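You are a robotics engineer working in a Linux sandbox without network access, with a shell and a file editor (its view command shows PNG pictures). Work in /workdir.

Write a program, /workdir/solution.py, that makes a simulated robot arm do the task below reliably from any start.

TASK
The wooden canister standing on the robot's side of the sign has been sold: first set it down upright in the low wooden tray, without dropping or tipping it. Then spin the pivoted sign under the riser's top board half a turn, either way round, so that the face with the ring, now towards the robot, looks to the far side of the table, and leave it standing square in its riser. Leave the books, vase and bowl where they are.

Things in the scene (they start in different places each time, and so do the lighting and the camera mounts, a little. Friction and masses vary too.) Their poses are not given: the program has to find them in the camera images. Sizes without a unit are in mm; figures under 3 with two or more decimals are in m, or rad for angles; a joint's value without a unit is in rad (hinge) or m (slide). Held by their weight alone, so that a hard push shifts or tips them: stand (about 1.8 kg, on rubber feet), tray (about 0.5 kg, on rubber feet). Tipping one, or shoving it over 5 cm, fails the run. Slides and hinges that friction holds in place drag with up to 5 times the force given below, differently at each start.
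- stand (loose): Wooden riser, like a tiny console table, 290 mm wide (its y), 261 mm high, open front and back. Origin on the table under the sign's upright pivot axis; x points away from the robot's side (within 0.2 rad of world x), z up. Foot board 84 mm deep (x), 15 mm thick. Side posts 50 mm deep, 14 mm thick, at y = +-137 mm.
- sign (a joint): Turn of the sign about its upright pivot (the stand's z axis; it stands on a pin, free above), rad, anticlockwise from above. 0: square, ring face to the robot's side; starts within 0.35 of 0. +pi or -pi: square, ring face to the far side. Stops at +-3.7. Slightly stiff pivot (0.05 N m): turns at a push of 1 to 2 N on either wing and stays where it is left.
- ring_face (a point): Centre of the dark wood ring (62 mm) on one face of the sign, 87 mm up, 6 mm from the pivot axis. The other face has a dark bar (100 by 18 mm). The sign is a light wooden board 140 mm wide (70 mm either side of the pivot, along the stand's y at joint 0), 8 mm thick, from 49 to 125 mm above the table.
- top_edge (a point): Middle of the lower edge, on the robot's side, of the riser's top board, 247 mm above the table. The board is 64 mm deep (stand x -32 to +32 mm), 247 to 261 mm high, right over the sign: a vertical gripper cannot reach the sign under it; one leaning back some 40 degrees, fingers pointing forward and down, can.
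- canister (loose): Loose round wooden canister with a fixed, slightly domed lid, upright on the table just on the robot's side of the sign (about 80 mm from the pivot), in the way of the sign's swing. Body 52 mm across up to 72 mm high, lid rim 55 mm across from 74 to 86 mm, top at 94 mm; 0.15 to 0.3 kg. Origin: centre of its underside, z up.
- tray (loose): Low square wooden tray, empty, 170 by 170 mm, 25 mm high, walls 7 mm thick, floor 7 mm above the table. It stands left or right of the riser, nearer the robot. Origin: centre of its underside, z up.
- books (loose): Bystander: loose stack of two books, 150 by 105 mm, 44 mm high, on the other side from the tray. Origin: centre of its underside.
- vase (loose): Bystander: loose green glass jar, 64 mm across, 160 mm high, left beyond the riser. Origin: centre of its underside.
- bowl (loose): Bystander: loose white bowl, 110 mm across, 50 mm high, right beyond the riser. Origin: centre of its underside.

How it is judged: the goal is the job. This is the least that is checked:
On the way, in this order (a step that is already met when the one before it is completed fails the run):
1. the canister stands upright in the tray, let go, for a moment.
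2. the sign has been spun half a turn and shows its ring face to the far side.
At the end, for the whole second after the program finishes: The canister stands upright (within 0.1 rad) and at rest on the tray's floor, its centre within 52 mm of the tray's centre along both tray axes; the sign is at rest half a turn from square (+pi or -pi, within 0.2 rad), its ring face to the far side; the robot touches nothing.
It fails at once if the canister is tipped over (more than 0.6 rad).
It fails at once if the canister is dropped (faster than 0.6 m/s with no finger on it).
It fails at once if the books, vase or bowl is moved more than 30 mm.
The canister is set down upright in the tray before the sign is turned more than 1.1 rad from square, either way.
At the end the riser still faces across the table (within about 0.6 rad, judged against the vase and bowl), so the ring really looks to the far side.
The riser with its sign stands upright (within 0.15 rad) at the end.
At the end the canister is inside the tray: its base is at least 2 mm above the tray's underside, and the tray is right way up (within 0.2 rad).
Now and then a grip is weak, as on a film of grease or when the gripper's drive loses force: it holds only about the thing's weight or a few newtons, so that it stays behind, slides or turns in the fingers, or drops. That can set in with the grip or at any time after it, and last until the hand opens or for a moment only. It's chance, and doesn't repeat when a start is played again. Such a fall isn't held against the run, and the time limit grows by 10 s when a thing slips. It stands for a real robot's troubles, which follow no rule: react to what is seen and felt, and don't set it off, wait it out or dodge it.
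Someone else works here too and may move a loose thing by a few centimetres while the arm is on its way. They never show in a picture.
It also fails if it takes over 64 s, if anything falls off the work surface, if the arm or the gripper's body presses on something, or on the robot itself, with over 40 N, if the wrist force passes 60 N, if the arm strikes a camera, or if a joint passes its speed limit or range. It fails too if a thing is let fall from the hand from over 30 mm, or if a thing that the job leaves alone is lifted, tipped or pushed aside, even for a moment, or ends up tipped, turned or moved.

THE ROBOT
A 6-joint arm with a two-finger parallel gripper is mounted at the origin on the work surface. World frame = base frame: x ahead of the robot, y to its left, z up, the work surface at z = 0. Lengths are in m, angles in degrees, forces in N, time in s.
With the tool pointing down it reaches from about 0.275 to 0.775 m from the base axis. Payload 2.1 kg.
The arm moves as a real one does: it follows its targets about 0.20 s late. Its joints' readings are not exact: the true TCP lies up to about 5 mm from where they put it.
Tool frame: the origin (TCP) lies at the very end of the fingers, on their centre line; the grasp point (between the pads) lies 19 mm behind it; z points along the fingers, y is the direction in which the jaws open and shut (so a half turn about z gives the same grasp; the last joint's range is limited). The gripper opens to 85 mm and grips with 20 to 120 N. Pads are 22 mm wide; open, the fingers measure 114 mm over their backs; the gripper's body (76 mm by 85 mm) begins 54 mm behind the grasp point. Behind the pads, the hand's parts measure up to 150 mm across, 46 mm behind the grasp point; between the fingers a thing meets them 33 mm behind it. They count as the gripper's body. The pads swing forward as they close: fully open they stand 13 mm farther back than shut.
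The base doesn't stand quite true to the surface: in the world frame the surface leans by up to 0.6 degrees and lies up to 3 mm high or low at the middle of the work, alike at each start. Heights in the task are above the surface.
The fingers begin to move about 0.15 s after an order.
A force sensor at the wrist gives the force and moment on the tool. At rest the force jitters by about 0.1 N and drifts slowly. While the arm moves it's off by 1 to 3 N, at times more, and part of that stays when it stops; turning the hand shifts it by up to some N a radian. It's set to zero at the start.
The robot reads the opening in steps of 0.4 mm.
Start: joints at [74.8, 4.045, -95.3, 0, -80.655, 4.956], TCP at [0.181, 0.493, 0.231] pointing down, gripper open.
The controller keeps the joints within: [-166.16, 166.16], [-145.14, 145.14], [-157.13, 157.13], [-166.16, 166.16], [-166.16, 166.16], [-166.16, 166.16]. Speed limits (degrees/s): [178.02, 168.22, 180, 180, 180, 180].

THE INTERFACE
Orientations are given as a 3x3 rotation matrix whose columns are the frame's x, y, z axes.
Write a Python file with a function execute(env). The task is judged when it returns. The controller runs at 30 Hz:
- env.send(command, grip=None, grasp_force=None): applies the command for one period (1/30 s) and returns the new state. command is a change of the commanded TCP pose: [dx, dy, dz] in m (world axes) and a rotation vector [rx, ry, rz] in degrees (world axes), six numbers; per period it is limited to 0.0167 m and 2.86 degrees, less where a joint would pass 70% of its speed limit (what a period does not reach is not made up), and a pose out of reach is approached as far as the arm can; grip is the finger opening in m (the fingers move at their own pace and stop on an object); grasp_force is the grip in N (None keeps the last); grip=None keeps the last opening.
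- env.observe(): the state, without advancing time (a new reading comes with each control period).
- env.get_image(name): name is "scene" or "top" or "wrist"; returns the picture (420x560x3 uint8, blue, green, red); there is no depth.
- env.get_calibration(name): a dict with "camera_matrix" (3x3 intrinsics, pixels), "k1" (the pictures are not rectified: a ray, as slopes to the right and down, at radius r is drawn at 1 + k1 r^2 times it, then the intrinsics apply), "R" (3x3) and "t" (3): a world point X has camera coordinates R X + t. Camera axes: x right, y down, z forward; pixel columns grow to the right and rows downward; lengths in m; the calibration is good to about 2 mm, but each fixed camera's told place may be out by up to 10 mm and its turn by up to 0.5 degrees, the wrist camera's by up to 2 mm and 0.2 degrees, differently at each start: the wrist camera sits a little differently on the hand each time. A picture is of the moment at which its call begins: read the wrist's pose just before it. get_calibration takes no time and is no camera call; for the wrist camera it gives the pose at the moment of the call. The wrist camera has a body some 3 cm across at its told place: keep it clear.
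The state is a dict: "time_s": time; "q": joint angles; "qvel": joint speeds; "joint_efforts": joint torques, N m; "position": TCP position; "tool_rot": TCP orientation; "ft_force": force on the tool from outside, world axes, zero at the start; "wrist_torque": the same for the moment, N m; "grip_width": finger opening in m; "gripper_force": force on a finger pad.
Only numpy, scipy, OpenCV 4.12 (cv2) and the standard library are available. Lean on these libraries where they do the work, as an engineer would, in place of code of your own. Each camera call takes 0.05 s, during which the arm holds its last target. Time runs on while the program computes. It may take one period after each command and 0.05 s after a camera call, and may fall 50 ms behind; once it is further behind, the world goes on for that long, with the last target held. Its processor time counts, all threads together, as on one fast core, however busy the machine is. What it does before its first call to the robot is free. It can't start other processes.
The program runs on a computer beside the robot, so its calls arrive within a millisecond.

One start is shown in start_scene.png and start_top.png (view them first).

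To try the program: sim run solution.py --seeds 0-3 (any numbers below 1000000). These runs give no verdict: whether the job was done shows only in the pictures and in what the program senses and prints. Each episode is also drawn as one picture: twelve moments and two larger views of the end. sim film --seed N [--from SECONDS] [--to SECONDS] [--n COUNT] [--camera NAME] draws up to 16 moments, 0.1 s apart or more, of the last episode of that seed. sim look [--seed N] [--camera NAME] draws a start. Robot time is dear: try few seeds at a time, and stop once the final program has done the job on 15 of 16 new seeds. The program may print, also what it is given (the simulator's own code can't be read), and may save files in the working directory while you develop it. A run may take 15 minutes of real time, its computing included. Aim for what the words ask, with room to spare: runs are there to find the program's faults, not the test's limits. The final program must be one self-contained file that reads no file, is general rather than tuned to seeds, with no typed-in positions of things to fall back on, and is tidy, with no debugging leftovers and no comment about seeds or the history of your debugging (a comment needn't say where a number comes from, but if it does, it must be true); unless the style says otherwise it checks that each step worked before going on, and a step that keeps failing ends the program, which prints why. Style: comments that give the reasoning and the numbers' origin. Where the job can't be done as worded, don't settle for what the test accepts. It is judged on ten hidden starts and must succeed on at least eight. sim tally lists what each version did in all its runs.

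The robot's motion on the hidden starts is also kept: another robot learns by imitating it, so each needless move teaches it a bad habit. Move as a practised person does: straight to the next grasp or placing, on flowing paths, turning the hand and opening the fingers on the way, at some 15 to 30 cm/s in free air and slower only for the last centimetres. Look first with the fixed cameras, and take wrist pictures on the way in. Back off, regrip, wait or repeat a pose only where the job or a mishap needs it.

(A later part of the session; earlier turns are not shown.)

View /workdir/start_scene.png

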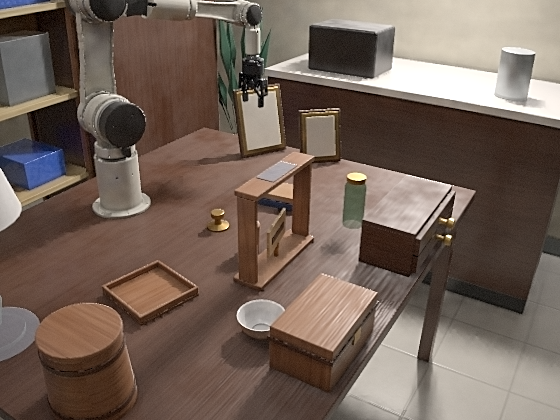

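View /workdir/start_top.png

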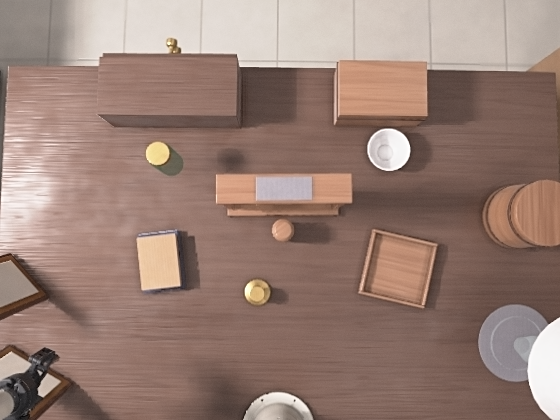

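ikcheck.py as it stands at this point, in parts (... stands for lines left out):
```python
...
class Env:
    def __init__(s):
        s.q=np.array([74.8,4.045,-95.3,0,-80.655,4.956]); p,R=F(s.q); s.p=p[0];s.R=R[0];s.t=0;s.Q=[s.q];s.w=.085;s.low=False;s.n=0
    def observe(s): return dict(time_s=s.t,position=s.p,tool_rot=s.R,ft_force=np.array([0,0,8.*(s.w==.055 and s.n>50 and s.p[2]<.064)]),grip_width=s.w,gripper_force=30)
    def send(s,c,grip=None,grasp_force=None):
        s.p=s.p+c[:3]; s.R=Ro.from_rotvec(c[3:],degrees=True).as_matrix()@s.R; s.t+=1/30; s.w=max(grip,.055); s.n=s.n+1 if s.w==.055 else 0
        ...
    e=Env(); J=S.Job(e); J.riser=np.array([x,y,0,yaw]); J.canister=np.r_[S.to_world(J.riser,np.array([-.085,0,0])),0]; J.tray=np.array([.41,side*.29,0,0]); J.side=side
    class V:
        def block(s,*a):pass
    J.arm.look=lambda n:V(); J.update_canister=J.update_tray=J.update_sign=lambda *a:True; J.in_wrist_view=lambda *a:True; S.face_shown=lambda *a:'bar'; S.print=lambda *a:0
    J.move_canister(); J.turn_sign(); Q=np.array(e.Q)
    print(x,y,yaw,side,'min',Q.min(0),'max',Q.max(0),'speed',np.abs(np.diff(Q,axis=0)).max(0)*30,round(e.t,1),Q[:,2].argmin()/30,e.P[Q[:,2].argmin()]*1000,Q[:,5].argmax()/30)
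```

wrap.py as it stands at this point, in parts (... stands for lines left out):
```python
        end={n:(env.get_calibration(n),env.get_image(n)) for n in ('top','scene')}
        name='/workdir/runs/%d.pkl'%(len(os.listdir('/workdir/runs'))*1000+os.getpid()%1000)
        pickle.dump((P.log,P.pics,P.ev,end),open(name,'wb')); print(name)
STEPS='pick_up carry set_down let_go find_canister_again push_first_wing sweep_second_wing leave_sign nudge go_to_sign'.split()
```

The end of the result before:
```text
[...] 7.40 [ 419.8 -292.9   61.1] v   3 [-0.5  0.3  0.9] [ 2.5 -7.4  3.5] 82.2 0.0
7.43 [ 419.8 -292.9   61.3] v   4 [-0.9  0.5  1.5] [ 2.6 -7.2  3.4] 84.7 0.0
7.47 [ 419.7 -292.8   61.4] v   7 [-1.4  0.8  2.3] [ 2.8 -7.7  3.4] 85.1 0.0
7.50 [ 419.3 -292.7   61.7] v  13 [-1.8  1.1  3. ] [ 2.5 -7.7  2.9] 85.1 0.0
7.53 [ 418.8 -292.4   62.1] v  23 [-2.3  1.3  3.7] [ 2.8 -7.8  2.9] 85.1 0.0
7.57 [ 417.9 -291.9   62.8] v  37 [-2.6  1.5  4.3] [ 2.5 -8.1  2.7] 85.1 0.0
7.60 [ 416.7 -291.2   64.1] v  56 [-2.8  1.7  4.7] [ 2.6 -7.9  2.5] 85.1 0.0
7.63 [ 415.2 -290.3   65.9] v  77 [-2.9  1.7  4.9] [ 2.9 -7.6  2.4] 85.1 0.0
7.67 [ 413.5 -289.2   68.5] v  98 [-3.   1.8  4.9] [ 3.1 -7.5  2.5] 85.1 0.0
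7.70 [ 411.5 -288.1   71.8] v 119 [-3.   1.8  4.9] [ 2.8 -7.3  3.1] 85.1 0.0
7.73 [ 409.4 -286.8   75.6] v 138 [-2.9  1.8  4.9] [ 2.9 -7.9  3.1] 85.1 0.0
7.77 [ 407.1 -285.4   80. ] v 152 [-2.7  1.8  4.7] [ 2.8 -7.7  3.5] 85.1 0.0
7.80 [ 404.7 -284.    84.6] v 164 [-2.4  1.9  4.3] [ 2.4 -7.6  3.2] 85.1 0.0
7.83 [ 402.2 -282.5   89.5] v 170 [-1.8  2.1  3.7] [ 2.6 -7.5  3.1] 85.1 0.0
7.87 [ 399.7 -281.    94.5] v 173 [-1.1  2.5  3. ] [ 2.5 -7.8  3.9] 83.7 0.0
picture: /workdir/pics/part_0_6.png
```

```bash
cd /workdir; cat > lag.py <<'E'
import pickle,sys,numpy as np,cv2
from scipy.spatial.transform import Rotation as Ro
np.set_printoptions(precision=1,suppress=True,linewidth=200)
log,pics,ev,end=pickle.load(open(sys.argv[1],'rb'))
t=np.array([l[0]['time_s'] for l in log]);P=np.array([l[0]['position'] for l in log]);C=pics[0][3]['position']+np.cumsum([l[1][:3] for l in log],0)
R=Ro.from_matrix(pics[0][3]['tool_rot']);Rs=[]
for l in log: R=Ro.from_rotvec(l[1][3:],degrees=True)*R;Rs.append(R)
for i in range(6,len(t),8):
    d=np.array([np.interp(t[i]-.19,t,c) for c in C.T]); j=np.argmin(abs(t-t[i]+.19))
    print('%.2f'%t[i],(P[i]-d)*1000,(Ro.from_matrix(log[i][0]['tool_rot'])*Rs[j].inv()).as_rotvec(degrees=True),log[i][0]['q'],log[i][0]['qvel'][3:])
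E
python3 lag.py runs/1485.pkl
python3 - <<'E'
import pickle,cv2,numpy as np
log,pics,ev,end=pickle.load(open('runs/1485.pkl','rb'))
rows=[]
for i in (4,8,11):
    im=pics[i][2];b,g,r=cv2.split(cv2.GaussianBlur(im.astype(np.float32),(5,5),.9))
    c=np.log((g+12)/(r+12)); rows.append(np.hstack([(c+.4)*700,(np.log(g+12)+4*c-3)*120]))
cv2.imwrite('pics/b.png',np.clip(np.vstack(rows),0,255).astype(np.uint8))
E
```

View /workdir/pics/part_0_6.png

View /workdir/pics/b.png

```text
0.42 [ 1.7 -3.4 -1.3] [ 0.3 -0.1 -0.7] [ 74.4   3.1 -96.5   0.  -80.1   5.3] [-0.2  7.9  4.8]
0.68 [ 0.9 -1.3  0.1] [ 0.2 -0.1 -0.5] [  70.    -4.8 -105.1   -0.4  -76.6    7.5] [-2.4 15.3  9.2]
0.95 [ 0.7 -0.4  1.1] [ 0.2 -0.1 -0.4] [  63.6  -14.5 -114.9   -1.2  -72.7    9.7] [-3.2 13.5  6.6]
1.22 [ 0.7 -0.2  0.9] [ 0.2 -0.2 -0.4] [  56.1  -23.2 -123.3   -2.   -69.4   11. ] [-3.1 12.2  2.5]
1.48 [0.8 0.1 0.8] [ 0.2 -0.2 -0.4] [  47.3  -30.3 -130.    -2.8  -66.    11.1] [-2.2 13.5 -1.6]
1.75 [0.9 0.3 0.7] [ 0.2 -0.2 -0.4] [  37.6  -35.1 -135.    -3.2  -61.9   10.3] [-1.1 17.6 -4.2]
2.02 [1.1 0.5 0.7] [ 0.2 -0.3 -0.4] [  27.6  -36.7 -138.3   -3.4  -56.4    9.1] [-1.1 24.  -3.2]
2.33 [0.8 1.  1.4] [ 0.1 -0.1  0.2] [  16.9  -34.1 -140.1   -4.2  -47.7    9. ] [-3.2 26.9  2.2]
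2.65 [-2.   2.3  0.7] [-0.1  0.2  0.4] [   9.4  -26.9 -138.7   -3.6  -39.6    6.9] [  8.7  21.8 -17.9]
2.97 [-0.9  0.8  1.5] [ 0.  -0.6 -0.1] [   5.5  -18.4 -136.5   -1.4  -31.5    2.5] [ 1.3 34.4 -3.8]
3.28 [-0.2  0.1  2.1] [ 0.   0.1 -0. ] [   5.2  -13.5 -137.7   -1.6  -21.5    2.4] [-1.2 25.   0.8]
3.55 [-1.3  0.1  0.9] [ 0.   0.1 -0. ] [   5.    -8.9 -136.8   -1.8  -17.2    2.5] [-0.5  8.3  0.3]
3.82 [-0.2  0.2  0.9] [ 0.  -0.1 -0. ] [   5.    -7.7 -136.3   -1.9  -16.3    2.6] [-0.   0.7  0. ]
4.08 [0.8 0.2 1.3] [ 0.  -0.2  0. ] [   5.    -7.6 -136.2   -1.9  -16.2    2.6] [ 0.  0. -0.]
4.35 [-1.5 -0.1  0.3] [-0.1  0.3  0. ] [   5.    -8.5 -136.2   -1.8  -17.6    2.5] [  1.3 -12.8  -1.3]
4.62 [ 0.2 -2.2  0.7] [ 0.  -0.2 -0.4] [   4.5  -12.7 -135.8   -1.6  -21.7    2.3] [  0.  -12.2   2.2]
4.88 [-0.3 -1.8  0.2] [ 0.  -0.1 -0.5] [   0.3  -16.5 -137.9   -2.2  -23.6    3.3] [-1.9 -4.   3. ]
5.15 [ 0.1 -1.4  0.7] [ 0.  -0.1 -0.4] [  -5.8  -19.5 -139.9   -2.4  -24.5    3.6] [-0.  -2.7 -0.3]
5.42 [ 0.  -1.5  0.8] [-0.1 -0.1 -0.4] [ -12.5  -21.  -140.9   -2.   -25.1    2.9] [ 2.5 -1.5 -3.6]
5.73 [0.  0.7 0.5] [-0.  -0.  -0.5] [ -20.3  -21.1 -140.7   -1.1  -25.3    1.6] [ 3.  -0.  -4.7]
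6.10 [-0.1  2.6 -0.7] [-0.  -0.   0.2] [ -28.6  -18.4 -139.3    0.2  -24.1   -0.3] [-0.   7.7 -0. ]
6.37 [0.5 1.1 0.5] [0.  0.  0.1] [ -29.2  -16.2 -140.    -1.4  -21.2    2. ] [-6.3 10.2  8.6]
6.63 [0.4 0.6 0.5] [-0.  -0.   0.1] [ -29.3  -14.8 -140.3   -2.2  -19.5    3.1] [-1.1  4.2  1.4]
6.90 [0.2 0.2 0.4] [-0. -0.  0.] [ -29.3  -14.  -140.5   -2.4  -18.5    3.3] [-0.4  3.6  0.5]
7.17 [ 1.2 -0.5  2.4] [-0.1 -0.2  0. ] [ -29.3  -13.4 -140.5   -2.5  -17.7    3.5] [ 0.1 -0.6  0.3]
7.43 [-0.1 -0.1  0. ] [-0. -0. -0.] [ -29.3  -13.6 -140.5   -2.5  -18.     3.5] [-0.  -1.1 -0. ]
7.70 [-2.7  1.3  1.2] [ 0.1  0.2 -0. ] [ -29.3  -17.1 -141.6   -2.3  -20.7    3.3] [  1.7 -22.5  -1.6]
7.97 [1.3 0.1 1. ] [-0.4 -0.   0.5] [ -29.   -27.7 -144.3   -1.9  -28.2    2.3] [  1.3 -25.4 -11.4]
8.23 [2.3 0.2 1.3] [-0.8  0.   1.4] [ -26.1  -33.  -145.9   -1.6  -31.3   -6.3] [  1.3  -0.9 -47.3]
8.50 [ 0.5 -0.   1. ] [-0.5  0.   0.8] [ -21.3  -33.6 -146.6   -1.1  -30.6  -20.5] [  2.    5.2 -54.3]
8.77 [-0.   0.2  0.4] [-0.4  0.   0.8] [ -16.7  -32.4 -146.5   -0.4  -28.8  -35.8] [  4.1   8.5 -57.7]
9.03 [0.1 0.1 0.5] [-0.4 -0.   0.8] [ -12.5  -29.4 -145.4    1.3  -26.1  -52.4] [  9.   11.6 -64.2]
9.30 [0.1 0.2 0.5] [-0.4 -0.   0.8] [  -9.2  -24.4 -143.1    5.   -22.7  -71.5] [ 19.7  13.5 -77.7]
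9.57 [-0.   0.3  0.4] [-0.3 -0.1  0.9] [  -7.5  -17.1 -139.2   13.2  -19.2  -96.3] [  43.4   11.7 -103.8]
9.83 [-1.  -0.1  1. ] [ 0.6  0.2 -0.8] [  -7.5   -8.8 -134.1   23.8  -16.7 -119.1] [ 24.    7.3 -43.4]
10.10 [-0.5 -0.1  0.9] [ 0.1  0.1 -0.1] [  -7.3   -3.  -129.6   26.3  -15.5 -123.4] [ 0.3  2.1 -0.8]
10.37 [-0.5  0.5  0.7] [ 0.1  0.  -0.1] [  -6.4    1.7 -125.1   25.   -15.  -121.7] [-11.5   3.1  15. ]
10.63 [-1.4 -0.   0.2] [0. 0. 0.] [  -4.3    5.2 -122.    20.6  -14.  -115.9] [-16.    3.2  20.4]
10.90 [-3.8  1.1 -0.7] [ 0.1  0.1 -0.1] [  -2.6    4.5 -123.2   17.   -13.2 -111. ] [-19.4   4.8  25. ]
11.17 [-0.9  0.4  0.5] [ 0.   0.1 -0.1] [   0.7   -2.7 -131.2    8.3  -11.7 -100.1] [-44.7   4.8  53.8]
11.48 [ 6.  -1.4  1.3] [ 0.1  0.  -0.1] [   5.6  -12.2 -141.2   -7.8  -11.1  -80.5] [-63.2   0.5  74.5]
11.85 [ 6.3 -9.1  1.8] [-0.  -0.1  0.1] [  11.6  -13.4 -144.4  -30.1  -10.6  -54.1] [-45.    2.4  50.1]
12.12 [ 1.  -8.9  0.4] [-0.  -0.   0.3] [  11.9   -8.2 -140.5  -33.7   -9.6  -50.3] [ 19.3   5.6 -22.9]
12.38 [ 3.4 -7.4  0.6] [-0.  -0.   0.2] [   9.3   -8.4 -139.7  -22.8   -9.6  -63. ] [ 54.   -3.2 -61.1]
12.65 [ 3.8 -8.   0. ] [-0.1  0.1  0.1] [   5.4   -9.9 -139.4   -7.1  -10.7  -81.5] [ 61.4  -5.6 -71.5]
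12.92 [ 3.4 -8.1  0.1] [-0.   0.1  0. ] [   0.5   -8.9 -136.8    8.4  -12.3 -100.4] [ 51.9  -6.6 -63.3]
13.18 [ 3.9 -7.9  0.4] [-0.   0.1 -0. ] [  -4.    -5.7 -132.8   19.6  -13.9 -114.6] [ 31.1  -4.4 -39.2]
13.45 [ 2.9 -7.3  0.6] [-0.  0. -0.] [  -6.5   -1.4 -128.2   24.9  -14.9 -121.7] [  9.9  -2.1 -13. ]
13.72 [ 2.9 -7.4  0.2] [-0.  0.  0.] [  -6.9    0.1 -126.7   26.   -15.2 -123.2] [ 1.  -0.4 -1.2]
13.98 [ 3.7 -7.7  0.5] [0. 0. 0.] [  -7.     0.2 -126.5   26.1  -15.2 -123.3] [ 0.1  0.  -0.1]
14.25 [ 3.8 -7.9  0.4] [0. 0. 0.] [  -7.     0.2 -126.5   26.1  -15.2 -123.3] [-0. -0.  0.]
14.52 [ 1.6 -8.1  1.1] [ 0.1  0.2 -0. ] [  -7.1   -1.1 -127.2   25.1  -16.  -122.2] [-11.9  -9.1  11.3]
14.78 [ 3.7 -7.8  1.4] [0.1 0.  0.1] [  -7.5   -9.4 -131.    20.8  -20.2 -118. ] [-15.7 -19.8  15. ]
15.05 [ 6.8 -8.1  1.2] [-0.  -0.3  0. ] [  -8.   -16.1 -133.5   18.3  -23.9 -115.5] [-3.5 -5.6  3.4]
15.32 [ 3.8 -8.  -0.9] [0.  0.1 0. ] [  -8.1  -16.5 -133.8   17.9  -24.4 -115.2] [-0.3 -0.4  0.2]
15.58 [ 3.8 -8.  -0.1] [0.  0.1 0. ] [  -8.1  -16.6 -133.8   17.9  -24.5 -115.2] [-0.  0.  0.]
```

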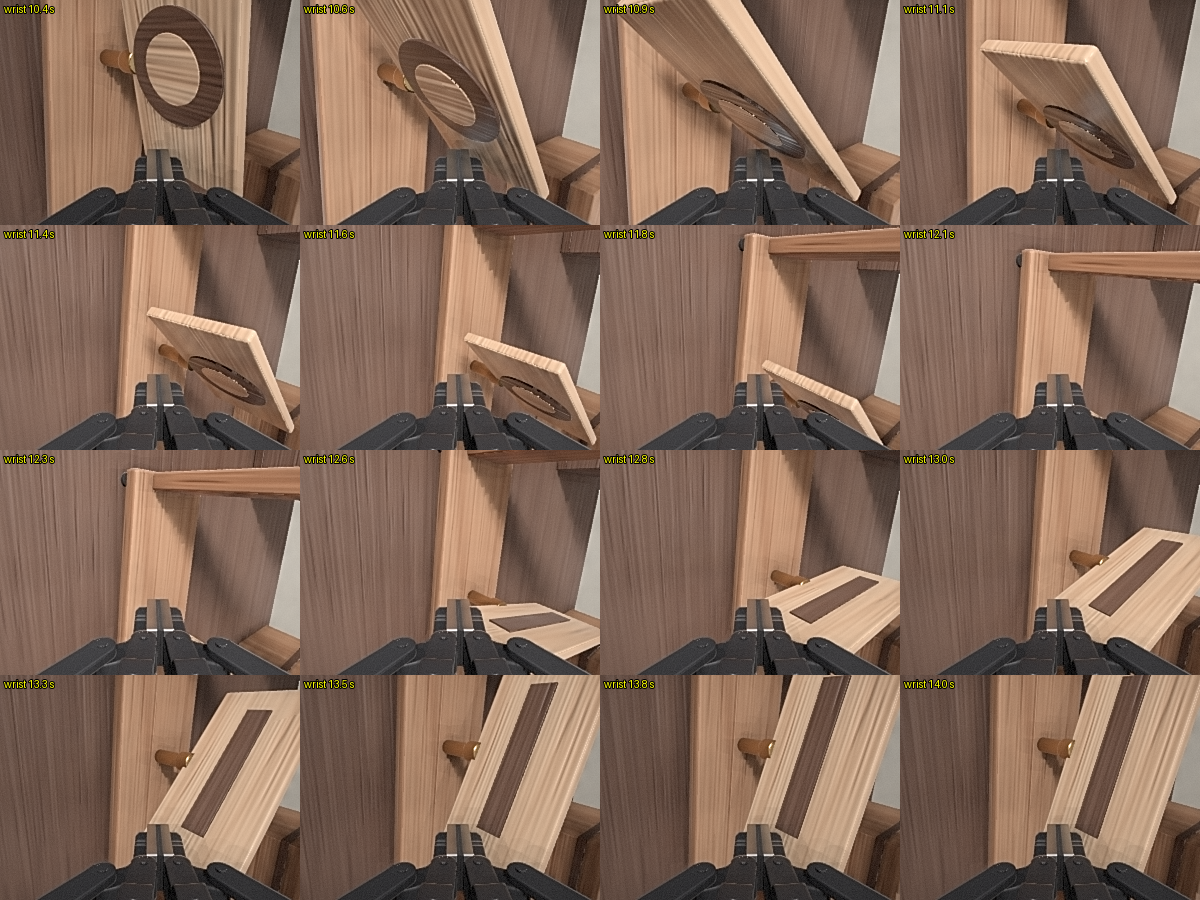

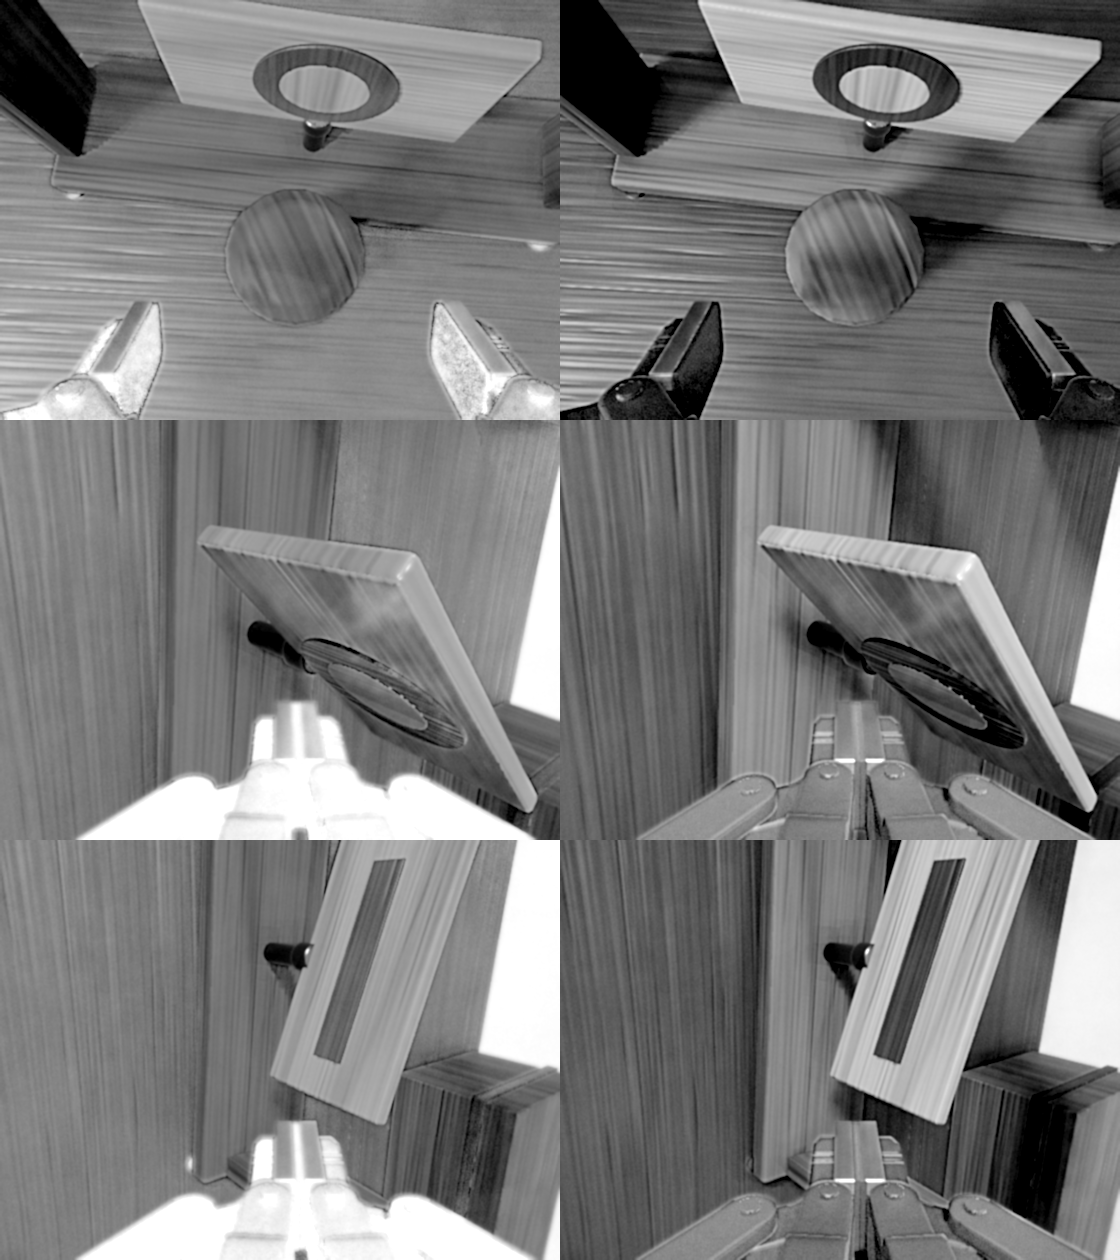

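```bash
cd /workdir; python3 - <<'E'
s=open('solution.py').read()
def rep(a,b):
    global s
    assert a in s,a
    s=s.replace(a,b)
rep('''        self.clear = np.zeros''','''        self.paleness = self.brightness + 4 * (self.brightness - cv2.log(red + 12))    # the sign: light, yellowish
        self.clear = np.zeros''')
rep('''        scores = votes.sum(1) / (clear.sum(1) + 0.3 * len(outline))
''','''        # Where the picture leaves a direction open, the slight cost per metre settles for the least shift.
        scores = votes.sum(1) / (clear.sum(1) + 0.3 * len(outline)) - 0.3 * np.linalg.norm(shifts, axis=1)
''')
rep('''    # The sign is the palest thing in the riser, so it is sought by brightness.
    sign = search(view, view.brightness, sign_outline, riser + [0, 0, 0, angle],
                  grid((-step, step), (-step, step), step), np.arange(-15, 15) * 6 * DEG, step)
''','''    # From close by only the foot board's long edges may show, so the sign is also sought along them.
    sign = search(view, view.paleness, sign_outline, riser + [0, 0, 0, angle],
                  turn_z(grid((-step, step), (-reach, reach), step), riser[3]), np.arange(-15, 15) * 6 * DEG, step)
    riser = np.r_[sign[:3], riser[3]]
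''')
s=s[:s.index("# -----------------------------------------------------------------------------\n# Motion.")]
s+='''# -----------------------------------------------------------------------------
# Motion. A hand pose is the array (x, y, z, yaw, lean, roll): the fingers point down, are then
# swung forward by `lean` and headed along `yaw`; at roll 0 the camera rides on top of the hand.
# -----------------------------------------------------------------------------
PERIOD = 1 / 30
ARM_LAG = 0.19              # s, measured
SMOOTHING = np.hanning(14)[1:-1] / np.hanning(14).sum()     # over 0.4 s
FREE_SPEED = 0.27
TURN_RATE = 65 * DEG        # keeps the last joint, which also undoes the forearm's twist, under its speed limit
LOOK_INTERVAL = 0.2
BUMP_FORCE = 20.0           # above the sensor's drift plus the sign's drag, half of what the hand may press
OPEN, SHUT = 0.085, 0.0
GRIP_FORCE = 30.0           # ten times the heaviest canister's weight


class Mishap(Exception):
    """A step went wrong in a way that another try may mend."""


class GiveUp(Exception):
    """The job cannot be finished."""


def hand_rotation(pose):
    return Rotation.from_euler("ZY", [pose[3], -pose[4]]) * Rotation.from_euler("XZ", [np.pi, pose[5]])


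def easy_heading(point):
    """The heading at which the arm reaches a point without twisting its forearm.

    The hand lies 45 mm to the right of the arm's plane, as the start's joint angles and TCP show.
    """
    return np.arctan2(point[1], point[0]) + np.arcsin(0.045 / np.hypot(point[0], point[1]))


def backed_off(pose, distance):
    """The hand pose drawn back along the fingers."""
    return pose - np.r_[hand_rotation(pose).apply([0, 0, distance]), 0, 0, 0]


def raised(pose, height):
    return pose + [0, 0, height, 0, 0, 0]


def curve(start, corner, end, turned_by=1.0):
    """20 poses on a parabola that leaves towards `corner` and arrives from it, the hand turning on the way."""
    u = np.linspace(0, 1, 21)[:, None]
    points = (1 - u) ** 2 * start[:3] + 2 * u * (1 - u) * corner[:3] + u ** 2 * end[:3]
    gone = np.cumsum(np.linalg.norm(np.diff(points, axis=0), axis=1))
    share = np.minimum(gone / (turned_by * gone[-1] + 1e-9), 1)[:, None]
    return list(np.c_[points[1:], start[3:] + share * (end[3:] - start[3:])])


class Arm:
    """A lead pose runs along the paths and the arm is sent its running mean, so one path flows into the next."""

    def __init__(self, env):
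        self.env = env
        self.state = env.observe()
        self.sent_position = self.position
        self.sent_rotation = Rotation.from_matrix(self.rotation)
        self.sent_lately = deque([np.r_[self.now, self.position]], 12)
        self.lead = np.r_[self.position, np.arctan2(self.rotation[1, 0], self.rotation[0, 0]), 0, 0]
        self.trail = deque([self.lead] * len(SMOOTHING), len(SMOOTHING))
        self.last_look = -np.inf
        self.opening = OPEN

    @property
    def now(self):
        return self.state["time_s"]

    @property
    def position(self):
        return np.array(self.state["position"])

    @property
    def rotation(self):
        return np.array(self.state["tool_rot"])

    @property
    def force(self):
        return np.array(self.state["ft_force"])

    @property
    def width(self):
        return self.state["grip_width"]

    def step(self, lead):
        """Move the lead on and send one command."""
        self.lead = lead
        self.trail.append(lead)
        pose = SMOOTHING @ np.array(self.trail)
        shift = pose[:3] - self.sent_position
        turn = (hand_rotation(pose) * self.sent_rotation.inv()).as_rotvec(degrees=True)
        # Stay inside the controller's limits per period, for it does not make up what it cuts off.
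        scale = 1 / max(1, np.linalg.norm(shift) / 0.016, np.linalg.norm(turn) / 2.8)
        self.sent_position = self.sent_position + scale * shift
        self.sent_rotation = Rotation.from_rotvec(scale * turn, degrees=True) * self.sent_rotation
        self.state = self.env.send(scale * np.r_[shift, turn], grip=self.opening, grasp_force=GRIP_FORCE)
        self.sent_lately.append(np.r_[self.now, self.sent_position])
        # A joint's limits can cut a command too. That shows as more than the usual 3 mm between
        # the hand and its delayed target; the excess is booked as not sent, and so is sent again.
        times, *targets = np.array(self.sent_lately).T
        error = self.position - [np.interp(self.now - ARM_LAG, times, column) for column in targets]
        self.sent_position = self.sent_position + 0.15 * (error - np.clip(error, -3 * MM, 3 * MM))

    def follow(self, poses, speeds, watch=None, anchor=None):
        """Run the lead through the poses; the arm is some 0.4 s behind it when this returns.

        `watch` is called each period and ends the move by returning True, which is passed on. `anchor`
        returns the latest pose of the thing the path was planned for; the path moves with it.
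        """
        poses = np.array([self.lead, *poses])
        durations = np.maximum(np.linalg.norm(np.diff(poses[:, :3], axis=0), axis=1) / speeds,
                               [(hand_rotation(b) * hand_rotation(a).inv()).magnitude() / TURN_RATE
                                for a, b in zip(poses, poses[1:])])
        times = np.r_[0, np.cumsum(durations + 1e-6)]
        planned = used = anchor() if anchor else np.zeros(4)
        resting_force, elapsed = self.force, 0.0
        while elapsed < times[-1]:
            # The path follows its anchor at up to 15 cm/s; near the goal it lines up before it closes in.
            gap = (anchor() if anchor else used) - used
            periods_needed = np.linalg.norm(gap * [1, 1, 1, 0.1]) / (0.15 * PERIOD)
            used = used + gap / max(1, periods_needed)
            if periods_needed < 2 or times[-1] - elapsed > 0.8:
                elapsed += PERIOD
            pose = np.array([np.interp(elapsed, times, column) for column in poses.T])
            pose[:3], pose[3] = to_world(used, to_local(planned, pose[:3])), pose[3] + used[3] - planned[3]
            self.step(pose)
            if watch and watch():
                return True
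            if np.linalg.norm(self.force - resting_force) > BUMP_FORCE:
                self.stop(at=self.position)
                raise Mishap("the hand bumped into something")
        return False

    def wait(self, done, timeout):
        """Let the arm catch up with the lead until `done()`; returns False if the time runs out first."""
        deadline = self.now + timeout
        while not done():
            if self.now > deadline:
                return False
            self.step(self.lead)
        return True

    def arrive(self, within):
        self.wait(lambda: np.linalg.norm(self.position - self.lead[:3]) < within, 0.7)

    def stop(self, at=None):
        """Drop the rest of the move: stay at the last target sent or, after a contact, at the given position."""
        self.lead = np.r_[self.sent_position if at is None else at, (SMOOTHING @ np.array(self.trail))[3:]]
        self.trail.extend([self.lead] * len(SMOOTHING))

    def look_due(self):
        return self.now - self.last_look > LOOK_INTERVAL

    def in_wrist_view(self, point):
        """Whether a point lies well inside the wrist picture, so that taking one is worth while."""
        calibration = self.env.get_calibration("wrist")
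        x, y, z = np.array(calibration["R"]) @ point + calibration["t"]
        return abs(x) < 0.45 * z and abs(y) < 0.4 * z

    def look(self, camera):
        """Take a picture, with the fingers masked. The arm's state is left as it was at that moment."""
        self.state = self.env.observe()
        view = View(self.env.get_calibration(camera), self.env.get_image(camera))
        for shape in hand_boxes(self.width):
            view.block(corners(shape) @ self.rotation.T + self.position)
        self.last_look = self.env.observe()["time_s"]
        return view


# -----------------------------------------------------------------------------
# The job.
# -----------------------------------------------------------------------------
GOOD_FIT = 0.65             # share of an outline on edges; true fits mostly give over 0.8, false ones under 0.5
TRIES = 4

# Leaning 35 degrees keeps the camera, 79 mm off the hand's axis, over 2 cm short of the top board.
# The grasp point goes just under the lid's rim (74 to 86 mm up), the widest part, which then lies
# well inside the pads while the lid stays 6 mm off the palm.
GRIP_LEAN = 35 * DEG
GRASP_POINT = np.array([2, 0, 73]) * MM
CARRY_HEIGHT = 42 * MM      # clears the tray's 25 mm wall, yet a canister that slips out falls only a little
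HELD_WIDTHS = (49 * MM, 60 * MM)    # the body is 52 mm across, the rim 55
SLID = 6 * MM               # a third of the clearance over the tray's wall

# For the sign the hand leans 40 degrees (more nears the wrist's singularity) and is rolled a quarter
# turn, so that the camera travels beside it, well under the top board.
PUSH_LEAN = 40 * DEG
# The push is low because it tends to tip the riser: at worst the pivot drags with 5 N, and it takes
# some 8 N at this height. The sweep goes mostly along the riser and is higher, so that the wing's
# upper corner meets the fingers' smooth sides and cannot catch in the links behind them.
PUSH_HEIGHT = 75 * MM
SWEEP_HEIGHT = 100 * MM
STROKE_SPEED = 0.12
TIP = np.array([5, 11]) * MM        # how far the shut fingertips reach ahead of and beside the TCP
SIGN_HALF_WIDTH, SIGN_HALF_THICKNESS = SIGN_BOX[1][1], SIGN_BOX[1][0]
LANE = -84 * MM             # the riser's x at which the fingertips pass 9 mm outside the sign's swing
FIRST_TURN = 55 * DEG       # brings the other wing well out; the wrist stays over 1 cm off the top board
SWEEP_RANGE = (45 * DEG, 140 * DEG)     # turns at which the fingers can get in behind the second wing
SQUARE_ENOUGH = 0.07        # rad, a third of what is allowed


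def wing_and_normal(turn):
    """Direction of the wing that is pushed first, and of the push on it, once the sign has turned so far."""
    return np.array([np.sin(turn), np.cos(turn)]), np.array([np.cos(turn), -np.sin(turn)])


class Job:
    def __init__(self, env):
        self.arm = Arm(env)
        self.riser = self.canister = self.tray = None
        self.side = 1           # +1 if the tray is to the left of the riser, -1 if to the right
        self.held = None        # the canister's origin in the tool frame, as it was gripped
        self.slide = 0.0        # how far it has since sunk in the fingers
        self.turn = 0.0         # how far the sign has gone, the way it is being turned
        self.extra_push = 0.0   # what a finishing push has been seen to lack

    def run(self):
        self.survey()
        self.repeat("put the canister in the tray", self.move_canister, self.find_canister_again)
        self.repeat("turn the sign", self.turn_sign, self.stand_back)

    @staticmethod
    def repeat(name, step, recover):
        for attempt in range(TRIES):
            try:
                if attempt:
                    recover()
                return step()
            except Mishap as mishap:
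                print(f"While trying to {name}: {mishap}.")
        raise GiveUp(f"{TRIES} tries to {name} failed, as told above")

    def heading_at(self, point):
        """The easy heading, but before the riser within 16 degrees of square to it, to keep clear of the board."""
        leeway = np.interp(abs(to_local(self.riser, point)[1]), [0.1, 0.25], [16 * DEG, 35 * DEG])
        return np.clip(easy_heading(point), self.riser[3] - leeway, self.riser[3] + leeway)

    # --- Looking. The searches span 5 to 6 cm: a fixed camera's error, or a thing that someone moved. ---

    def survey(self):
        """Find the three things from above: the riser anywhere within reach ahead, the others from it."""
        spread = [0.02, 0.02, 0.001, 0.1]
        for _ in range(TRIES):
            view = self.arm.look("top")
            self.riser, riser_fit = locate(view, riser_outline, np.zeros(4), grid((0.4, 0.78), (-0.2, 0.2), 0.008),
                                           np.arange(-4, 5) * 0.06, 0.008, spread)
            before_sign = np.r_[to_world(self.riser, np.array([-0.08, 0, 0])), 0]
            self.canister, canister_fit = locate(view, canister_outline, before_sign,
                                                 grid((-0.05, 0.02), (-0.06, 0.06), 0.003), [0], 0.003, spread)
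            trays = [locate(view, tray_outline, self.riser * [1, 1, 0, 0], grid((-0.32, 0), flank, 0.01),
                            np.arange(-5, 5) * 9 * DEG, 0.01, spread) for flank in ((0.12, 0.44), (-0.44, -0.12))]
            self.tray, tray_fit = max(trays, key=lambda found: found[1])
            self.side = np.sign(to_local(self.riser, self.tray[:3])[1])
            fits = {"riser": riser_fit, "canister": canister_fit, "tray": tray_fit}
            if min(fits.values()) > GOOD_FIT:
                return
        raise GiveUp(f"the top camera does not show the {min(fits, key=fits.get)}")

    def update_canister(self, view, reach=0.06, height_spread=2 * MM):
        pose, fit = locate(view, canister_outline, self.canister, grid((-reach, reach), (-reach, reach), 0.004),
                           [0], 0.004, [0.01, 0.01, height_spread, 0.001])
        if fit > GOOD_FIT:
            self.canister = pose
        return fit > GOOD_FIT

    def update_tray(self, view):
        view.block(to_world(self.canister, corners(CANISTER_BOX)))
        pose, fit = locate(view, tray_outline, self.tray, grid((-0.06, 0.06), (-0.06, 0.06), 0.006),
                           np.arange(-2, 3) * 0.1, 0.006, [0.01, 0.01, 0.002, 0.1])
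        if fit > GOOD_FIT:
            self.tray = pose
        return fit > GOOD_FIT

    def update_sign(self, view, reach=0.05):
        """Of the two angles that give the same outline, the one nearer to the expected is taken."""
        riser, angle, fit = locate_riser_and_sign(view, self.riser, -self.side * self.turn, reach)
        if fit > GOOD_FIT:
            self.riser, self.turn = riser, -self.side * angle
        return fit > GOOD_FIT

    def off_tray_centre(self, point):
        """The distance along whichever of the tray's axes it is greater."""
        return np.abs(to_local(self.tray, point[:3])[:2]).max()

    # --- The canister ---

    def move_canister(self):
        if self.off_tray_centre(self.canister) > 40 * MM:       # 52 mm are allowed
            self.pick_up()
            self.carry()
            self.set_down(self.tray[2] + TRAY_FLOOR)
            self.let_go()
            view = self.arm.look("wrist")
            if not self.update_canister(view, 0.02):
                raise Mishap("the canister is not seen standing where it was let go")
            self.update_tray(view)
            if self.off_tray_centre(self.canister) > 40 * MM:
                raise Mishap("the canister stands too far from the tray's centre")

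    def grasp_pose(self):
        heading = self.heading_at(self.canister[:3])
        pads = np.r_[self.canister[:3] + turn_z(GRASP_POINT, heading), heading, GRIP_LEAN, 0]
        return backed_off(pads, -19 * MM)       # the TCP is this far beyond the grasp point

    def pick_up(self):
        arm = self.arm
        seen = False

        def to_go(pose):
            return np.linalg.norm(self.grasp_pose()[:3] - pose[:3])

        def watch():
            nonlocal seen
            before = self.canister
            if arm.look_due() and arm.in_wrist_view(self.canister[:3] + [0, 0, 0.06]):
                view = arm.look("wrist")
                if self.update_canister(view):
                    seen = True
                    view.block(to_world(self.canister, corners(CANISTER_BOX)))
                    self.update_sign(view)
            # The fingertips pass the lid, with 15 mm to spare either side, some 4 cm before the grasp.
            if np.linalg.norm(arm.lead[:3] - grasp[:3] - (before - planned_for)[:3]) < 40 * MM:
                if not seen or np.linalg.norm((self.canister - before)[:2]) > 9 * MM:
                    arm.stop()
                    raise Mishap("the canister is not where it was expected")

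        grasp, planned_for = self.grasp_pose(), self.canister
        corner = backed_off(grasp, np.clip(to_go(arm.lead), 0.07, 0.125))
        # The last of the lean comes late: this near the base, all of it would fold the elbow to its limit.
        lined_up = backed_off(grasp, 0.065) - [0, 0, 0, 0, 6 * DEG, 0]
        way_in = curve(arm.lead, corner, lined_up, turned_by=0.9) + [backed_off(grasp, 0.025), grasp]
        speeds = np.interp([to_go(pose) for pose in way_in], [0, 0.06, 0.16], [0.09, 0.15, FREE_SPEED])
        arm.follow(way_in, speeds, watch, lambda: self.canister * [1, 1, 1, 0])
        arm.arrive(8 * MM)      # the fingers start 0.15 s after the order, by when the hand is there
        arm.opening = SHUT
        arm.wait(lambda: arm.state["gripper_force"] > 0.6 * GRIP_FORCE or arm.width < HELD_WIDTHS[0], 1.0)
        if not self.holding():
            raise Mishap("the fingers missed the canister")
        # The canister still stands on its base here, so this picture is the measure for any later slide.
        self.update_canister(arm.look("wrist"), 0.008, height_spread=0.1 * MM)
        self.held, self.slide = (self.canister[:3] - arm.position) @ arm.rotation, 0.0

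    def holding(self):
        """The fingers close further as soon as the lid's rim is out of them."""
        return self.arm.opening == SHUT and HELD_WIDTHS[0] < self.arm.width < HELD_WIDTHS[1]

    def track_held(self, view=None):
        """Move the canister's pose with the hand; a picture also tells how far it has sunk."""
        as_gripped = np.r_[self.arm.position + self.arm.rotation @ self.held, 0]
        if view:
            pose, fit = locate(view, canister_outline, as_gripped, np.outer(np.arange(11), [0, 0, -3 * MM]),
                               [0], 3 * MM, [0.05 * MM, 0.05 * MM, 0.01, 0.001])
            if fit > GOOD_FIT:
                self.slide = max(0.0, as_gripped[2] - pose[2])
        self.canister = as_gripped - [0, 0, self.slide, 0]

    def carry(self):
        """Bring the canister to just above the tray's floor."""
        arm = self.arm
        offset = turn_z(arm.position - self.canister[:3], -arm.lead[3])
        heading = self.heading_at(self.tray[:3])
        self.tray[2] = self.riser[2]        # the table's height as the wrist camera has found it

        def over_tray(height):
            return np.r_[self.tray[:3] + turn_z(offset + [0, 0, height], heading), heading, GRIP_LEAN, 0]

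        def watch():
            if not self.holding():
                arm.stop()
                raise Mishap("the canister slipped out of the fingers")
            view = arm.look("wrist") if arm.look_due() else None
            self.track_held(view)
            if view and arm.in_wrist_view(self.tray[:3] + turn_z(np.array([0.06, 0, 0.025]), heading)):
                self.update_tray(view)
            # A failing grip is best renewed on the table, if the hand can still stop 1 cm short of the tray.
            weak = self.slide > SLID or arm.state["gripper_force"] < 0.4 * GRIP_FORCE
            if weak and self.off_tray_centre(self.canister[:3] + arm.sent_position - arm.position) > 122 * MM:
                arm.stop()
                raise Mishap("the grip on the canister is failing")

        # Straight up first: should the canister stay behind, the fingers leave it standing.
        lifted = raised(arm.lead, CARRY_HEIGHT)
        arm.follow([lifted], 0.14, watch)
        # Bow away from the riser's post where need be, and start down once the tray's wall is passed.
        arrival = over_tray(CARRY_HEIGHT)
        middle = to_local(self.riser, (lifted[:3] + arrival[:3]) / 2)
        middle[0] = min(middle[0], -0.11)
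        inside = arrival + (lifted - arrival) * min(1, 0.03 / np.linalg.norm((lifted - arrival)[:3]))
        path = (curve(lifted, to_world(self.riser, middle), inside)
                + curve(inside, arrival, over_tray(TRAY_FLOOR + 5 * MM)))
        speeds = np.r_[np.full(20, 0.25), np.linspace(0.18, 0.07, 20)]
        arm.follow(path, speeds, watch, lambda: np.r_[self.tray[:3] + [0, 0, self.slide], 0])

    def set_down(self, floor):
        """Lower the canister, the last 5 mm at a creep, until the floor is felt.

        A weak grip slides before it feels anything, so the move also ends 7 mm past the floor's height.
        """
        arm = self.arm
        forces = deque(maxlen=8)

        def touched():
            self.track_held()
            forces.append(arm.force[2])
            return forces[-1] - min(forces) > 4.0 or not self.holding()     # a quick rise, beyond its weight

        self.track_held()
        on_floor = raised(arm.lead, floor - self.canister[2] + arm.position[2] - arm.lead[2])
        near = raised(on_floor, min(5 * MM, arm.lead[2] - on_floor[2]))
        if arm.follow([near, raised(on_floor, -7 * MM)], [0.1, 0.025], touched) or arm.wait(touched, 0.4):
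            arm.stop(at=arm.position)
        self.canister[2] = floor

    def let_go(self):
        arm = self.arm
        arm.opening = OPEN
        if not arm.wait(lambda: arm.width > 60 * MM, 1.5):
            raise GiveUp("the fingers do not open")
        arm.follow([backed_off(arm.lead, 0.075)], 0.18)

    def find_canister_again(self):
        """Put the canister down if it is still in the hand, draw back and look where it stands."""
        arm = self.arm
        if self.holding():
            arm.arrive(3 * MM)
            self.track_held(arm.look("wrist"))
            self.set_down(self.floor_under(self.canister))
        if arm.opening == SHUT or np.linalg.norm(arm.lead[:3] - self.grasp_pose()[:3]) < 0.07:
            self.let_go()
        arm.arrive(10 * MM)
        for camera in ("wrist", "top"):
            view = arm.look(camera)
            for _ in range(2):      # once more, as the floor's height depends on where it is found
                self.canister[2] = self.floor_under(self.canister)
                found = self.update_canister(view, 0.09)
            if found:
                if camera == "wrist" and self.off_tray_centre(self.canister) < 0.15:
                    self.update_tray(view)
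                return
        raise Mishap("the canister is not seen standing upright")

    def floor_under(self, pose):
        return self.tray[2] + TRAY_FLOOR if self.off_tray_centre(pose) < 85 * MM else self.riser[2]

    # --- The sign. Points are (x, y) in the riser's frame, mirrored so that +y is the tray's side. ---

    def pusher(self, point, height):
        """The hand pose with the TCP at a point, the camera on the side away from the tray."""
        place = to_world(self.riser, np.array([point[0], self.side * point[1], height]))
        return np.r_[place, self.heading_at(place), PUSH_LEAN, self.side * np.pi / 2]

    def touching(self, wing, push, radius, height):
        """The hand pose at which the fingertips, centred `radius` out along a wing, just touch its face."""
        face = radius * wing - SIGN_HALF_THICKNESS * push
        skew = self.side * (self.pusher(face, height)[3] - self.riser[3])
        ahead, beside = turn_z(np.r_[push, 0], -skew)[:2]
        return self.pusher(face - push * (TIP @ np.abs([ahead, beside])), height)

    def lead_y(self):
        return self.side * to_local(self.riser, self.arm.lead[:3])[1]

    def turn_sign(self):
        if self.turn < SWEEP_RANGE[0]:
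            self.push_first_wing()
        wing_pushed = 1
        if self.turn < SWEEP_RANGE[1]:
            self.sweep_second_wing()
        elif abs(self.turn - np.pi) > SQUARE_ENOUGH:
            wing_pushed = np.sign(np.pi - self.turn)
            self.square_up(wing_pushed)
        self.stand_back()
        short = np.pi - self.turn
        if abs(short) > SQUARE_ENOUGH:
            self.extra_push += np.clip(wing_pushed * short * 60 * MM, -6 * MM, 6 * MM) if abs(short) < 0.25 else 0
            raise Mishap(f"the sign stands {abs(short):.2f} rad off half a turn")

    def push_first_wing(self):
        """Push the wing on the tray's side away, then draw back and round the other wing's end."""
        arm = self.arm
        seen = False

        def watch():
            nonlocal seen
            if arm.look_due() and arm.in_wrist_view(to_world(self.riser, np.array([0, self.side * 0.03, 0.087]))):
                seen |= self.update_sign(arm.look("wrist"))

        arm.opening = SHUT
        # 45 mm short of the pivot the tips are 1.5 cm from a wing that starts 0.35 rad towards them.
        ready = self.pusher([-0.045, 0.063], PUSH_HEIGHT)
        way_in = curve(arm.lead, self.pusher([-0.105, 0.063], 0.125), ready, turned_by=0.95)
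        arm.follow(way_in, np.interp(np.arange(20), [10, 19], [FREE_SPEED, STROKE_SPEED]), watch, lambda: self.riser)
        # The fingers slide inwards along the wing as it turns, which keeps the hand from going deep.
        arm.follow([self.touching(*wing_and_normal(turn), radius, PUSH_HEIGHT) for turn, radius in
                    zip(np.linspace(0, FIRST_TURN, 8), np.linspace(0.063, 0.052, 8))], STROKE_SPEED)
        self.turn, seen = FIRST_TURN, False
        arm.wait(lambda: False, 0.05)       # the running mean would otherwise cut the stroke's end short
        arm.follow([self.pusher([LANE, -0.008], SWEEP_HEIGHT)], 0.2)
        arm.follow([self.pusher([LANE, -0.055], SWEEP_HEIGHT)], 0.16, lambda: seen and False or watch())
        if not seen or self.turn < SWEEP_RANGE[0]:
            raise Mishap("the first push was not seen to bring the other wing out")

    def sweep_second_wing(self):
        """Go in behind the wing that stands out and take it round the near side to square."""
        arm = self.arm
        start = min(self.turn, 90 * DEG)
        wing, normal = wing_and_normal(start)
        # 13 mm clear of the far corner of the wing's end, and overlapping it by 16 mm.
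        behind = -SIGN_HALF_WIDTH * wing + SIGN_HALF_THICKNESS * normal + np.array([16, -13]) * MM - TIP
        turns = np.linspace(start + 20 * DEG, np.pi, 16)
        # Towards the end the tips slide outwards, off the bar, to where a millimetre matters least.
        radii = np.interp(turns, [100 * DEG, np.pi], [0.053, 0.062])
        way_in = [self.pusher(point, SWEEP_HEIGHT) for point in ([LANE + 0.006, behind[1] + 0.002], behind)]
        arc = [self.touching(*-np.array(wing_and_normal(turn)), radius, SWEEP_HEIGHT)
               for turn, radius in zip(turns, radii)]
        arm.follow(way_in, 0.15)
        arm.follow(arc, STROKE_SPEED)
        self.turn = np.pi
        arm.arrive(3 * MM)

    def square_up(self, wing_side):
        """Push home whichever wing of a nearly square sign still stands out."""
        wing, push = np.array([0, wing_side]), np.array([1, 0])
        home = self.touching(wing, push, 0.06, SWEEP_HEIGHT)
        home[:3] += turn_z(np.array([self.extra_push, 0, 0]), self.riser[3])
        self.arm.follow([self.pusher([x, wing_side * 0.06], SWEEP_HEIGHT) for x in (LANE, -0.03)] + [home],
                        [0.2, STROKE_SPEED, 0.06])
        self.turn = np.pi
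        self.arm.arrive(3 * MM)

    def stand_back(self):
        """Draw the hand out of the sign's swing, and measure the sign from before the tray-side wing."""
        arm = self.arm
        # Nearly level: drawn back along the fingers, the links would rise into the top board.
        lane_y = self.lead_y()
        path = [self.pusher([LANE, y], SWEEP_HEIGHT + 0.015) for y in (lane_y, np.clip(lane_y, 0.03, 0.07))]
        arm.follow(path, 0.18)
        arm.arrive(15 * MM)
        view = arm.look("wrist")
        if not self.update_sign(view):
            raise Mishap("the wrist camera does not show the sign")
        # The outline is the same after half a turn; the face towards the robot tells the two apart.
        face = face_shown(view, self.riser, -self.side * self.turn)
        if face and abs(np.cos(self.turn)) > 0.7 and (face == "ring") != (np.cos(self.turn) > 0):
            self.turn += np.pi if face == "bar" else -np.pi


def execute(env):
    try:
        Job(env).run()
        print("The canister stands in the tray and the sign shows its ring to the far side.")
    except GiveUp as reason:
        print(f"Giving up: {reason}.")
'''
rep("lambda: seen and False or watch())","look_once)")
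rep('''        arm.opening = SHUT
        # 45 mm''','''        def look_once():
            nonlocal seen
            if not seen and arm.look_due() and to_local(self.riser, arm.position)[0] < 0:
                seen = self.update_sign(arm.look("wrist"), 0.015)

        arm.opening = SHUT
        # 45 mm''')
rep('''            nonlocal seen
            if arm.look_due() and arm.in_wrist_view(to_world(self.riser, np.array([0, self.side * 0.03, 0.087]))):
                seen |= self.update_sign(arm.look("wrist"))''','''            if arm.look_due() and arm.in_wrist_view(to_world(self.riser, np.array([0, self.side * 0.03, 0.087]))):
                self.update_sign(arm.look("wrist"))''')
open('solution.py','w').write(s)
s=open('ikcheck.py').read()
s=s.replace("J.in_wrist_view=","J.arm.in_wrist_view=").replace("J.arm.look=lambda n:V();","J.arm.look=lambda n:V(); S.locate=lambda *a:(a[2],0);").replace("s.t+=1/30","s.t+=1/30; s.H=(getattr(s,'H',[])+[s.p])[-6:]").replace("position=s.p,","position=getattr(s,'H',[s.p])[0],")
open('ikcheck.py','w').write(s)
s=open('wrap.py').read()
s=s.replace("leave_sign nudge go_to_sign","stand_back square_up")
open('wrap.py','w').write(s)
E
python3 ikcheck.py
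```

```text
Traceback (most recent call last):
  File "/workdir/ikcheck.py", line 23, in <module>
    J.move_canister(); J.turn_sign(); Q=np.array(e.Q)
    ~~~~~~~~~~~~~~~^^
  File "/workdir/solution.py", line 588, in move_canister
    self.pick_up()
    ~~~~~~~~~~~~^^
  File "/workdir/solution.py", line 637, in pick_up
    raise Mishap("the fingers missed the canister")
solution.Mishap: the fingers missed the canister
```

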